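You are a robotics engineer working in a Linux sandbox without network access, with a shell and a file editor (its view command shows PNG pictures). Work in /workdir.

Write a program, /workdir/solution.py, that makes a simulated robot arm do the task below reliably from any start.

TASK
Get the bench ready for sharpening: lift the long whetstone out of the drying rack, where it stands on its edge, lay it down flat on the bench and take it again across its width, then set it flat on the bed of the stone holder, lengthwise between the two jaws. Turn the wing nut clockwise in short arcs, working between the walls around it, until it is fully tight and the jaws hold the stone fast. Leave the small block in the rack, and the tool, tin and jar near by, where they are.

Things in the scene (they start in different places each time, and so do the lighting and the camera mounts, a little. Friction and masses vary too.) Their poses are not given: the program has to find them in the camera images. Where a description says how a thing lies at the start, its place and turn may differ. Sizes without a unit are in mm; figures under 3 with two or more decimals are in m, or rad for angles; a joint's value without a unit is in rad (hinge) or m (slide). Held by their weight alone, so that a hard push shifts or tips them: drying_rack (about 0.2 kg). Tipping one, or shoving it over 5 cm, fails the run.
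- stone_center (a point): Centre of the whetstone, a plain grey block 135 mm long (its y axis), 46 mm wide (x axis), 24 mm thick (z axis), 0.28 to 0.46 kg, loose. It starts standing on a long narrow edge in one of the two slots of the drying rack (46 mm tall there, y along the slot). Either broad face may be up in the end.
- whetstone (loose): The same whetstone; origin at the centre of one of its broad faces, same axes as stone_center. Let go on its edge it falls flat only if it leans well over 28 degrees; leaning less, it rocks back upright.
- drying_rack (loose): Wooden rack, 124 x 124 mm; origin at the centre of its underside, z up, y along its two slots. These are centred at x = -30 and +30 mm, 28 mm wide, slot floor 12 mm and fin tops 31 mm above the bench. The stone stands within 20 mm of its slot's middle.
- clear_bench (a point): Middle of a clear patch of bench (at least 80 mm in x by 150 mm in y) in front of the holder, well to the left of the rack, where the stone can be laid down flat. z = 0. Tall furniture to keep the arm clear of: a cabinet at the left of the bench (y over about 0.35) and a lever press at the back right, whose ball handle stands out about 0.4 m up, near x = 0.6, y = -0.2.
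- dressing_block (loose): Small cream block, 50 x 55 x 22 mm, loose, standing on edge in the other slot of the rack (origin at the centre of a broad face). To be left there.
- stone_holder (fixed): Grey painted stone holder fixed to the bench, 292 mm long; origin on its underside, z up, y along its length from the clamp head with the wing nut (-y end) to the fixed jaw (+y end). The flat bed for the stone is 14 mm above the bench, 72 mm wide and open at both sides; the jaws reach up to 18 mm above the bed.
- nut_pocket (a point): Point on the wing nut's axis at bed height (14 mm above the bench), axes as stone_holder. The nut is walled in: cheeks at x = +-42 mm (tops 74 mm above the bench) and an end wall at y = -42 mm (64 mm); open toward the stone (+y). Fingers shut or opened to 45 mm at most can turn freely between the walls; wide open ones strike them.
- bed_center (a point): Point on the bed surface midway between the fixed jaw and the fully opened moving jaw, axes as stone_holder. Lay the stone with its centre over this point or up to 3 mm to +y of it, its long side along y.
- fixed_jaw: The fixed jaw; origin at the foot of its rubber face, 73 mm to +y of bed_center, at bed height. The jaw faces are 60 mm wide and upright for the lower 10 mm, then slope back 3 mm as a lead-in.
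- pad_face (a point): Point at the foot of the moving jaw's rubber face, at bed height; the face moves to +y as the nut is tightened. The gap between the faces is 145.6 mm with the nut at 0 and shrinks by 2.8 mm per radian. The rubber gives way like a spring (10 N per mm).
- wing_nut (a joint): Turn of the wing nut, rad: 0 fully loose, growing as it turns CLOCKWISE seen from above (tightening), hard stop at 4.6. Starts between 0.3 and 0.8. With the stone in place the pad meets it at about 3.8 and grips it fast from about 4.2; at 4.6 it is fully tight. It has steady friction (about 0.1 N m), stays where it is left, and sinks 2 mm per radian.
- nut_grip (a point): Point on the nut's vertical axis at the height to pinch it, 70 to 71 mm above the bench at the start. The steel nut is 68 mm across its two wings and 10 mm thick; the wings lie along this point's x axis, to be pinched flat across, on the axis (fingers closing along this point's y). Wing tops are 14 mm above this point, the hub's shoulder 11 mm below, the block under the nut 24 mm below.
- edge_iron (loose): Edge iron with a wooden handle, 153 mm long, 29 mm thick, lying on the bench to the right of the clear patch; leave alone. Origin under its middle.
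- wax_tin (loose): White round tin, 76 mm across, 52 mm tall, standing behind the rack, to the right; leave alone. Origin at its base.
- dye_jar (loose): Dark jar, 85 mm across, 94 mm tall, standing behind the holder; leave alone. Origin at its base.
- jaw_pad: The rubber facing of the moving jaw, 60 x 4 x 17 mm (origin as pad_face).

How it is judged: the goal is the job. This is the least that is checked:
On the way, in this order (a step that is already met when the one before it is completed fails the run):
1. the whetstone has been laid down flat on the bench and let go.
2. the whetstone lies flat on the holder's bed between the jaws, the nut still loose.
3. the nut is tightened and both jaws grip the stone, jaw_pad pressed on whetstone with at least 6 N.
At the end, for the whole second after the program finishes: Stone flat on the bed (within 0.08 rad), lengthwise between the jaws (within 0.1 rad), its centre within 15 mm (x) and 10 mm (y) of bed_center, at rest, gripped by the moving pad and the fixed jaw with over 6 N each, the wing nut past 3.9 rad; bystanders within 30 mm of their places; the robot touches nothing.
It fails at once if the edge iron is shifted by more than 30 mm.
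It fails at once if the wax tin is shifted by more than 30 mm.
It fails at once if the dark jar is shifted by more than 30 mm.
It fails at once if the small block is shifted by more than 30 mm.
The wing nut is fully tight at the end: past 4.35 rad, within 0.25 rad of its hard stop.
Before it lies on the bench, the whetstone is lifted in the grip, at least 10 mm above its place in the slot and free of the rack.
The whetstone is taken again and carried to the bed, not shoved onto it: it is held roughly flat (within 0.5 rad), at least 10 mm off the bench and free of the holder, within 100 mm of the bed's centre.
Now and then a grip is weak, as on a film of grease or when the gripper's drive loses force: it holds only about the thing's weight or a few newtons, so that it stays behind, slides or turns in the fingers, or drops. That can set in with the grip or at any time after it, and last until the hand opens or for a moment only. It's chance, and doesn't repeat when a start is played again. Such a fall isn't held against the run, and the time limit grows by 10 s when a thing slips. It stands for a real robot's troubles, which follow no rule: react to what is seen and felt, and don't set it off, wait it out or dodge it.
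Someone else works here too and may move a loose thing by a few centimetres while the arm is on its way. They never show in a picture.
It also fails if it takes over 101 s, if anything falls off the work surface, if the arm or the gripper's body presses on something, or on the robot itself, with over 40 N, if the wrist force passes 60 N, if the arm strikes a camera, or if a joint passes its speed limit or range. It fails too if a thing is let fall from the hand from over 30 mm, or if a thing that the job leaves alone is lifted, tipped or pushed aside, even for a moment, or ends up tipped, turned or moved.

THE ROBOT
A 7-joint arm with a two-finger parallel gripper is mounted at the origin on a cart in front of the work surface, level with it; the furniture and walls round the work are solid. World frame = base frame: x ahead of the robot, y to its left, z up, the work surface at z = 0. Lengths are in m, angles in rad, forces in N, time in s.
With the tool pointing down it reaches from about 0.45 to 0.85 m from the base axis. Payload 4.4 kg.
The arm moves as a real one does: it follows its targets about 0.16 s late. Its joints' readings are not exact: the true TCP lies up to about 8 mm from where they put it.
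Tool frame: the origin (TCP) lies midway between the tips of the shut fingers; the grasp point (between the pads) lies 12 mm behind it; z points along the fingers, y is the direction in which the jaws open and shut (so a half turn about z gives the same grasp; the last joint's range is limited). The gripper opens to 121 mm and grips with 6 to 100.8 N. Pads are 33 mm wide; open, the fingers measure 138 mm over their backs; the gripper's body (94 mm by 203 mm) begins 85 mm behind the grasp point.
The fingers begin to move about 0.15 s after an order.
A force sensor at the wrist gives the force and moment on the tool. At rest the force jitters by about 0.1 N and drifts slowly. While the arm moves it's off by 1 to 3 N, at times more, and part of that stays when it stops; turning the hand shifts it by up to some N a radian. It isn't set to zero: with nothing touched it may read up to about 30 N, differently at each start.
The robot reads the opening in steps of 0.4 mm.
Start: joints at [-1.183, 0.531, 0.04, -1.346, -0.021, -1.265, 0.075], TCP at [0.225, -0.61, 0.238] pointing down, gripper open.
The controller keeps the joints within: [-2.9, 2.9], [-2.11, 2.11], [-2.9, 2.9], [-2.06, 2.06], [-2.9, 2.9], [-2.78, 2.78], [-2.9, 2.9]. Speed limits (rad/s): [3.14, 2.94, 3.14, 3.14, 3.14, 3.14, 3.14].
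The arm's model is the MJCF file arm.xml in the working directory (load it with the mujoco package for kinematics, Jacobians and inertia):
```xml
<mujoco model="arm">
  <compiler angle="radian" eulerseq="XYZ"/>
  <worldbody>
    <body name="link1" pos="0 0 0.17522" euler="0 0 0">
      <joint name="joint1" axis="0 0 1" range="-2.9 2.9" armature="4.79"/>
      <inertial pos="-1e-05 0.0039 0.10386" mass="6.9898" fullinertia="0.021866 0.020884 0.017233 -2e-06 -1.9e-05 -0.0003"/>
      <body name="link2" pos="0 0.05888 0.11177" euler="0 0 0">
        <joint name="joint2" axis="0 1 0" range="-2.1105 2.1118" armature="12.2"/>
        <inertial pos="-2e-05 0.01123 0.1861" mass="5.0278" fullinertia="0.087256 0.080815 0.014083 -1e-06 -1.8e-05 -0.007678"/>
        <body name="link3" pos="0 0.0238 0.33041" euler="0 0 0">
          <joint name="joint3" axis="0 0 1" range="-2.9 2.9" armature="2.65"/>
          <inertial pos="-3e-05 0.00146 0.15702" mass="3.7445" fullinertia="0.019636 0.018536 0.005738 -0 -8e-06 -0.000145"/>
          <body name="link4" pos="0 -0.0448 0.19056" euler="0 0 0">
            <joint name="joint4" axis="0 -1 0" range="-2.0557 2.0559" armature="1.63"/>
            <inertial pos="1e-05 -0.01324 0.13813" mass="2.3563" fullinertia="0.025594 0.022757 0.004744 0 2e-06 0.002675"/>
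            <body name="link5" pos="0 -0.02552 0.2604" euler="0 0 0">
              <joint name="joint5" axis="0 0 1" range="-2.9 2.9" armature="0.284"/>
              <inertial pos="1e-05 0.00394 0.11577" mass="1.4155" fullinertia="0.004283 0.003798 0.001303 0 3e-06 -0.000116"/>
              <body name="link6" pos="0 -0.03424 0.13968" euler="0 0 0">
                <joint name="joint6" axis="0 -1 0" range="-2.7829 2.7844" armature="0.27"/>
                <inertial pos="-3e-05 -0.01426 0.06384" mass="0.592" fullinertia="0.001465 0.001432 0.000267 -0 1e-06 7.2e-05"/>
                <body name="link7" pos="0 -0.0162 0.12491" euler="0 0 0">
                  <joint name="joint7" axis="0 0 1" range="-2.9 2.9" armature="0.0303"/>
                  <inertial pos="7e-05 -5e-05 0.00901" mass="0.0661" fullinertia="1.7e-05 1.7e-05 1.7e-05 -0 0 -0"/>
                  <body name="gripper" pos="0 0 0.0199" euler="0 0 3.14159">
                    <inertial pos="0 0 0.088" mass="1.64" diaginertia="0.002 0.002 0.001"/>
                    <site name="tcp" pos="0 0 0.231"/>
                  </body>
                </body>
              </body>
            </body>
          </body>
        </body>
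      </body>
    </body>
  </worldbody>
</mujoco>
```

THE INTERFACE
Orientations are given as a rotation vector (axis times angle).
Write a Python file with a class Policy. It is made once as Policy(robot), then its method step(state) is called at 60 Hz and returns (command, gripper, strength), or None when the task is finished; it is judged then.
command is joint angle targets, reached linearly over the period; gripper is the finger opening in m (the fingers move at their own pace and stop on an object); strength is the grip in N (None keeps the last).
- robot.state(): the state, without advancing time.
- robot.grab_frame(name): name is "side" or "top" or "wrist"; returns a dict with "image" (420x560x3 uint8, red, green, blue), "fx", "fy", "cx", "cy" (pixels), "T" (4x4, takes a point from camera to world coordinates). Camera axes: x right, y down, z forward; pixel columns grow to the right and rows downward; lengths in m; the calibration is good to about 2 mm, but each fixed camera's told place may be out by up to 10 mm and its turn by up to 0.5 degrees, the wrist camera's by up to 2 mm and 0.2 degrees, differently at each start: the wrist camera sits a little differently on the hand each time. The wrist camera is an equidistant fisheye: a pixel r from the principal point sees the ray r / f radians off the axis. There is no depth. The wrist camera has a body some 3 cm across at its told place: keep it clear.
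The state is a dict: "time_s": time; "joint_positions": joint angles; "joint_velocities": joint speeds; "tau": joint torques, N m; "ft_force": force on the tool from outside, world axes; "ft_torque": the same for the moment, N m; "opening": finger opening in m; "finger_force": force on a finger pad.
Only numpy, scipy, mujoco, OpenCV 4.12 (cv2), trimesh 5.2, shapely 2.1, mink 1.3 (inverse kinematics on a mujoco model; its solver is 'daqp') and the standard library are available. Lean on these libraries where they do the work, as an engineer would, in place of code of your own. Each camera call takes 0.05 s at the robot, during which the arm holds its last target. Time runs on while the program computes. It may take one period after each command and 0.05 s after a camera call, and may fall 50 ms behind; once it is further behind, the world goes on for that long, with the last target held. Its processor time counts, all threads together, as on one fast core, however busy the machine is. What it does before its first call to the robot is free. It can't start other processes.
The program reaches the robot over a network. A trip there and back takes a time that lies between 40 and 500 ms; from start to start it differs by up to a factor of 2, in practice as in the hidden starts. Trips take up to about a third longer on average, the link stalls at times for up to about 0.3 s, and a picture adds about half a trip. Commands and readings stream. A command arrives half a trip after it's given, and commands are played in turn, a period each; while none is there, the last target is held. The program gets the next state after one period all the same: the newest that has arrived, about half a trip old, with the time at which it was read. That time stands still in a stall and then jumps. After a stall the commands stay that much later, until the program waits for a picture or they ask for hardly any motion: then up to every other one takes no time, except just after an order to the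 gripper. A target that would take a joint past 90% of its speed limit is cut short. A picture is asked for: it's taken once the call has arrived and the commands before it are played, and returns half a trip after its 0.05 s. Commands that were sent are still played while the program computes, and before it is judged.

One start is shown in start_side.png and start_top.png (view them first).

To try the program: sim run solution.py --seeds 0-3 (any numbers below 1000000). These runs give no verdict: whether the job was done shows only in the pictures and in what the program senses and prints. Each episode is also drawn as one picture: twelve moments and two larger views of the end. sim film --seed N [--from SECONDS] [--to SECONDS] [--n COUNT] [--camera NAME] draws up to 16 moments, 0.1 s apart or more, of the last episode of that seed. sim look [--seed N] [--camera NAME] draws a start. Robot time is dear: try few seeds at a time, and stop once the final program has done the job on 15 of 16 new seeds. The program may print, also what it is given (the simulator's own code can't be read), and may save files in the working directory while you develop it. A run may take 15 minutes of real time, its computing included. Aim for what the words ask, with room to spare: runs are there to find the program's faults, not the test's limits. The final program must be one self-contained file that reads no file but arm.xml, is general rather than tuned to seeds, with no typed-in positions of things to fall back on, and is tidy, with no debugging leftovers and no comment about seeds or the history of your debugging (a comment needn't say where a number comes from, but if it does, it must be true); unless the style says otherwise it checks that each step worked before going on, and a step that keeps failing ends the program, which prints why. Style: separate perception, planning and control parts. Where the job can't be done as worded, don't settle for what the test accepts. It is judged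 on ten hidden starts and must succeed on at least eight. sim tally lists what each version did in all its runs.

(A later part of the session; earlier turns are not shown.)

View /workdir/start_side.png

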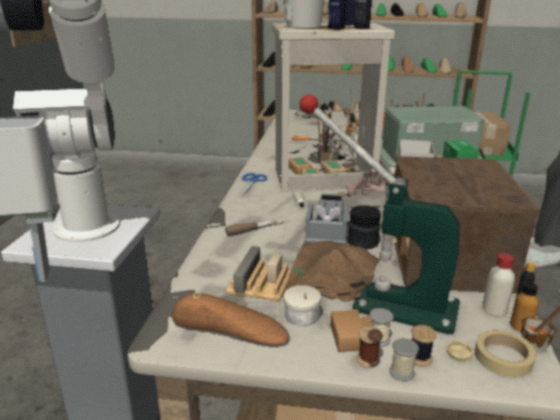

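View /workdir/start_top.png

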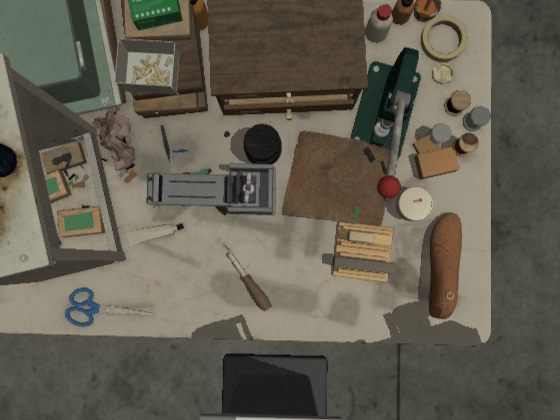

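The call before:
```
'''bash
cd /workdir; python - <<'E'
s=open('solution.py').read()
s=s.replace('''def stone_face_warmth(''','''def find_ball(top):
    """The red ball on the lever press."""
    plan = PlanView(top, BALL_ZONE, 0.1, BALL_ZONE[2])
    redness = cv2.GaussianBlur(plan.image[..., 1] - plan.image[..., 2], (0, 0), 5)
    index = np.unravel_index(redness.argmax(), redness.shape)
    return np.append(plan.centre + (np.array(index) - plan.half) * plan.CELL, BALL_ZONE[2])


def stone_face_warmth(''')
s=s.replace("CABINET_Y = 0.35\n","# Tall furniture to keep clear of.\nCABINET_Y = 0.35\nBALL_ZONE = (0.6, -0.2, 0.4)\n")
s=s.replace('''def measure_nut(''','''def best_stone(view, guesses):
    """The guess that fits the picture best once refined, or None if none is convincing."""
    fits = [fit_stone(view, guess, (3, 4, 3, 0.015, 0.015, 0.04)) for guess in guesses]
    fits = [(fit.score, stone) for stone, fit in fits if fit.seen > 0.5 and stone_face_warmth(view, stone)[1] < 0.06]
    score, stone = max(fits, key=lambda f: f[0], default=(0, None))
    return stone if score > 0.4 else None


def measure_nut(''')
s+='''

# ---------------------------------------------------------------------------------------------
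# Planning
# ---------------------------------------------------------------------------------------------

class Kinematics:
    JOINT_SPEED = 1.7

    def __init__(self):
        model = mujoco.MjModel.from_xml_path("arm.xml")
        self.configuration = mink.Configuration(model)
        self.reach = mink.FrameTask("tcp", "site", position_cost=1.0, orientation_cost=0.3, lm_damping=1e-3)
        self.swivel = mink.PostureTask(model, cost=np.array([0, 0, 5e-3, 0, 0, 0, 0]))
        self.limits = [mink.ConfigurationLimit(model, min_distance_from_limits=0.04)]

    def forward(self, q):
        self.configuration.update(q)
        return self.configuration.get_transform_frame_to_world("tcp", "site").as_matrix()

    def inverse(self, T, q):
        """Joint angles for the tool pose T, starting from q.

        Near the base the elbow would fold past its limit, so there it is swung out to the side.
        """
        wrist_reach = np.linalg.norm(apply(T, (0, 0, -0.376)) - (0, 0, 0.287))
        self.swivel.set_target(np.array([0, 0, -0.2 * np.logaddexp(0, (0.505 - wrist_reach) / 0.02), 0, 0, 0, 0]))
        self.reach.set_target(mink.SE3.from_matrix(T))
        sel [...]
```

View /workdir/o.png

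View /workdir/o2.png

```text
[-0.677 -1.656 -1.344]
[0.642 0.225 0.014] 0.06121102254505442 [ 0.457 -0.054  0.035] -0.23999999999999908 [ 0.618 -0.176  0.4  ]
[644.334 219.739  13.092] 0.08036797174052634 0.7815141734968465 0.034627676010131836
0.778026043374447 0.4968092672616855 [  -0.12  -124.542   56.5  ] 0.06044507026672363
[644.095 218.864  13.657] 0.07615688991239875 0.7788627779510208 0.032582998275756836
0.7743854757789668 0.5463256663896161 [   0.516 -124.476   56.5  ] 0.05860590934753418
[645.708 219.792  11.292] 0.06864069803509593 0.7182217998899285 0.024550676345825195
0.7536682661657853 0.6746137029216621 [  -0.553 -124.751   56.5  ] 0.05032014846801758
0.019193649291992188
[462.397 -71.982  33.595] -0.1963812168386551 0.008134800171985286 0.8288190534419073 (np.float32(0.2139698), np.float32(0.012545278)) 0.06019401550292969
0.018545150756835938
[461.082 -71.671  40.307] -0.1978532410715453 0.0035469703238602823 0.8605113699148697 (np.float32(0.20872691), np.float32(0.0129426345)) 0.05675220489501953
1 [ 0.618 -0.176  0.4  ] pitch 0.00 [0.41 0.24] yaw 0.0 lean 0.78 0.37 0.06 6.133333333333334 [1.183 0.931 0.265 1.997 0.29  1.645 2.148]
2 [ 0.62  -0.178  0.4  ] pitch 0.20 [0.41 0.2 ] yaw 0.0 lean 0.75 0.36 0.06 6.333333333333333 [1.183 0.854 0.415 1.997 0.464 1.522 2.115]
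3 [ 0.616 -0.176  0.4  ] pitch 0.20 [0.43 0.26] yaw 0.0 lean 0.75 0.36 0.06 6.516666666666667 [1.183 0.898 0.159 1.989 0.408 1.56  2.18 ]
4 [ 0.62  -0.176  0.4  ] pitch 0.00 [0.44 0.24] yaw 0.0 lean 0.78 0.37 0.06 6.366666666666666 [1.183 0.973 0.141 1.984 0.267 1.701 2.178]
5 [ 0.62  -0.176  0.4  ] pitch 0.00 [0.44 0.24] yaw 0.0 lean 0.78 0.37 0.06 6.033333333333333 [1.183 0.973 0.161 1.984 0.267 1.701 2.139]
6 [ 0.624 -0.176  0.4  ] pitch 0.00 [0.41 0.23] yaw 0.0 lean 0.78 0.38 0.06 6.233333333333333 [1.183 0.927 0.302 1.992 0.332 1.641 2.133]
7 [ 0.622 -0.176  0.4  ] pitch 0.00 [0.41 0.19] yaw 0.0 lean 0.78 0.38 0.06 6.416666666666667 [1.183 0.911 0.452 1.999 0.508 1.625 2.097]
8 [ 0.622 -0.176  0.4  ] pitch 0.05 [0.39 0.23] yaw -0.2 lean 0.78 0.37 0.06 6.233333333333333 [1.183 0.887 0.445 1.998 0.499 1.574 2.306]
9 [ 0.626 -0.176  0.4  ] pitch 0.00 [0.42 0.24] yaw 0.0 lean 0.68 0.37 0.05 5.633333333333334 [1.183 0.869 0.215 1.992 0.255 1.553 2.146]
10 [ 0.618 -0.178  0.4  ] pitch 0.00 [0.42 0.23] yaw 0.0 lean 0.78 0.37 0.06 6.5 [1.183 0.94  0.504 2.016 0.427 1.659 2.125]
11 [ 0.622 -0.178  0.4  ] pitch 0.00 [0.42 0.25] yaw 0.0 lean 0.73 0.35 0.06 6.133333333333334 [1.183 0.912 0.31  2.003 0.272 1.613 2.167]
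12 [ 0.62  -0.176  0.4  ] pitch 0.00 [0.39 0.24] yaw 0.0 lean 0.78 0.35 0.06 6.783333333333333 [1.183 0.906 0.4   1.997 0.447 1.61  2.217]
13 [ 0.622 -0.176  0.4  ] pitch 0.00 [0.44 0.24] yaw 0.0 lean 0.78 0.34 0.06 6.683333333333334 [1.183 0.972 0.48  2.015 0.409 1.701 2.139]
14 [ 0.624 -0.176  0.4  ] pitch 0.00 [0.42 0.24] yaw 0.0 lean 0.78 0.33 0.05 6.133333333333334 [1.183 0.945 0.206 1.984 0.273 1.664 2.146]
15 [ 0.626 -0.176  0.4  ] pitch 0.00 [0.39 0.24] yaw -0.2 lean 0.78 0.34 0.06 6.45 [1.183 0.879 0.498 2.015 0.447 1.553 2.331]
16 [ 0.62  -0.176  0.4  ] pitch 0.00 [0.43 0.19] yaw 0.0 lean 0.78 0.37 0.06 6.033333333333333 [1.183 0.937 0.302 1.992 0.332 1.661 2.038]
17 [ 0.62  -0.176  0.4  ] pitch 0.00 [0.44 0.24] yaw 0.0 lean 0.78 0.37 0.06 6.483333333333333 [1.183 0.973 0.62  2.016 0.538 1.701 2.139]
18 [ 0.624 -0.176  0.4  ] pitch 0.00 [0.42 0.24] yaw 0.0 lean 0.78 0.37 0.06 6.4 [1.183 0.945 0.415 2.011 0.343 1.664 2.171]
19 [ 0.622 -0.176  0.4  ] pitch 0.00 [0.41 0.24] yaw 0.0 lean 0.78 0.37 0.06 6.166666666666667 [1.183 0.932 0.363 2.008 0.298 1.646 2.191]
20 [ 0.616 -0.18   0.4  ] pitch 0.07 [0.41 0.2 ] yaw 0.0 lean 0.78 0.37 0.06 6.033333333333333 [1.183 0.926 0.415 1.997 0.464 1.651 2.059]
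21 [ 0.616 -0.176  0.4  ] pitch 0.07 [0.43 0.24] yaw 0.0 lean 0.78 0.37 0.06 6.333333333333333 [1.183 0.945 0.159 1.99  0.317 1.655 2.163]
22 [ 0.616 -0.176  0.4  ] pitch 0.00 [0.42 0.24] yaw 0.0 lean 0.78 0.38 0.06 6.9 [1.183 0.945 0.206 1.99  0.273 1.664 2.146]
23 [ 0.616 -0.176  0.4  ] pitch 0.00 [0.41 0.2 ] yaw 0.0 lean 0.78 0.36 0.06 6.433333333333334 [1.183 0.914 0.415 1.997 0.464 1.629 2.18 ]
24 [ 0.616 -0.176  0.4  ] pitch 0.00 [0.4  0.23] yaw 0.0 lean 0.78 0.37 0.06 5.983333333333333 [1.183 0.914 0.371 1.995 0.413 1.624 2.125]
25 [ 0.616 -0.174  0.4  ] pitch 0.00 [0.4  0.21] yaw 0.0 lean 0.78 0.37 0.06 6.166666666666667 [1.183 0.906 0.453 1.999 0.509 1.615 2.076]
26 [ 0.624 -0.176  0.4  ] pitch 0.00 [0.42 0.24] yaw 0.0 lean 0.78 0.36 0.06 5.883333333333334 [1.183 0.945 0.237 1.995 0.273 1.663 2.146]
27 [ 0.62  -0.176  0.4  ] pitch 0.00 [0.42 0.24] yaw 0.0 lean 0.78 0.37 0.06 6.216666666666667 [1.183 0.945 0.357 2.007 0.294 1.663 2.146]
28 [ 0.624 -0.176  0.4  ] pitch 0.02 [0.44 0.24] yaw 0.0 lean 0.78 0.37 0.09 6.366666666666666 [1.183 0.977 0.124 1.978 0.252 1.71  2.204]
29 [ 0.616 -0.176  0.4  ] pitch 0.05 [0.41 0.23] yaw 0.0 lean 0.78 0.37 0.06 6.516666666666667 [1.183 0.936 0.302 1.992 0.332 1.658 2.141]
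30 [ 0.62  -0.174  0.4  ] pitch 0.00 [0.42 0.2 ] yaw 0.0 lean 0.78 0.35 0.06 6.616666666666666 [1.183 0.927 0.34  1.994 0.377 1.647 2.058]
31 [ 0.622 -0.176  0.4  ] pitch 0.00 [0.39 0.23] yaw 0.0 lean 0.78 0.34 0.06 6.166666666666667 [1.183 0.902 0.445 2.    0.499 1.606 2.122]
32 [ 0.618 -0.176  0.4  ] pitch 0.00 [0.42 0.25] yaw 0.0 lean 0.73 0.35 0.06 6.116666666666666 [1.183 0.912 0.176 1.987 0.272 1.613 2.167]
33 [ 0.62  -0.176  0.4  ] pitch 0.00 [0.41 0.2 ] yaw 0.2 lean 0.78 0.35 0.06 6.283333333333333 [1.183 0.93  0.415 1.997 0.464 1.659 2.146]
34 [ 0.618 -0.176  0.4  ] pitch 0.00 [0.43 0.16] yaw 0.0 lean 0.78 0.35 0.06 6.166666666666667 [1.183 0.927 0.393 1.996 0.438 1.651 1.97 ]
35 [ 0.62  -0.176  0.4  ] pitch 0.00 [0.42 0.24] yaw 0.0 lean 0.78 0.34 0.06 6.616666666666666 [1.183 0.945 0.206 1.984 0.273 1.664 2.146]
36 [ 0.624 -0.176  0.4  ] pitch 0.00 [0.39 0.23] yaw 0.0 lean 0.78 0.34 0.05 6.233333333333333 [1.183 0.902 0.445 1.999 0.499 1.606 2.122]
37 [ 0.618 -0.176  0.4  ] pitch 0.00 [0.39 0.24] yaw 0.0 lean 0.78 0.33 0.06 6.216666666666667 [1.183 0.906 0.4   1.997 0.447 1.61  2.147]
38 [ 0.624 -0.174  0.4  ] pitch 0.00 [0.39 0.23] yaw 0.0 lean 0.78 0.34 0.06 6.2 [1.183 0.902 0.445 1.999 0.499 1.606 2.122]
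39 [ 0.622 -0.176  0.4  ] pitch 0.00 [0.39 0.24] yaw -0.4 lean 0.78 0.35 0.06 5.95 [1.183 0.846 0.4   1.997 0.462 1.48  2.515]
40 [ 0.626 -0.174  0.4  ] pitch 0.00 [0.41 0.2 ] yaw 0.0 lean 0.78 0.34 0.06 6.383333333333334 [1.183 0.914 0.415 1.997 0.464 1.629 2.181]
41 [ 0.622 -0.174  0.4  ] pitch 0.00 [0.49 0.25] yaw 0.0 lean 0.68 0.35 0.06 6.6 [1.183 0.974 0.416 2.012 0.344 1.685 2.12 ]
42 [ 0.628 -0.178  0.4  ] pitch 0.00 [0.42 0.23] yaw 0.0 lean 0.78 0.33 0.06 6.433333333333334 [1.183 0.94  0.239 1.987 0.265 1.659 2.125]
43 [ 0.618 -0.176  0.4  ] pitch 0.10 [0.42 0.24] yaw 0.0 lean 0.74 0.33 0.06 6.2 [1.183 0.89  0.206 1.986 0.329 1.573 2.144]
44 [ 0.618 -0.176  0.4  ] pitch 0.00 [0.41 0.19] yaw 0.0 lean 0.78 0.32 0.06 6.466666666666667 [1.183 0.911 0.452 1.999 0.508 1.625 2.031]
45 [ 0.622 -0.176  0.4  ] pitch 0.00 [0.41 0.19] yaw 0.0 lean 0.78 0.33 0.06 6.383333333333334 [1.183 0.911 0.452 1.999 0.508 1.625 2.031]
46 [ 0.624 -0.18   0.4  ] pitch 0.00 [0.42 0.24] yaw 0.0 lean 0.78 0.33 0.06 6.333333333333333 [1.183 0.945 0.206 1.984 0.273 1.663 2.146]
47 [ 0.624 -0.174  0.4  ] pitch 0.00 [0.46 0.24] yaw 0.0 lean 0.78 0.34 0.06 6.416666666666667 [1.183 1.002 0.167 1.983 0.262 1.74  2.127]
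48 [ 0.618 -0.176  0.4  ] pitch 0.02 [0.42 0.24] yaw 0.0 lean 0.78 0.34 0.05 6.15 [1.183 0.949 0.206 1.987 0.258 1.672 2.147]
```

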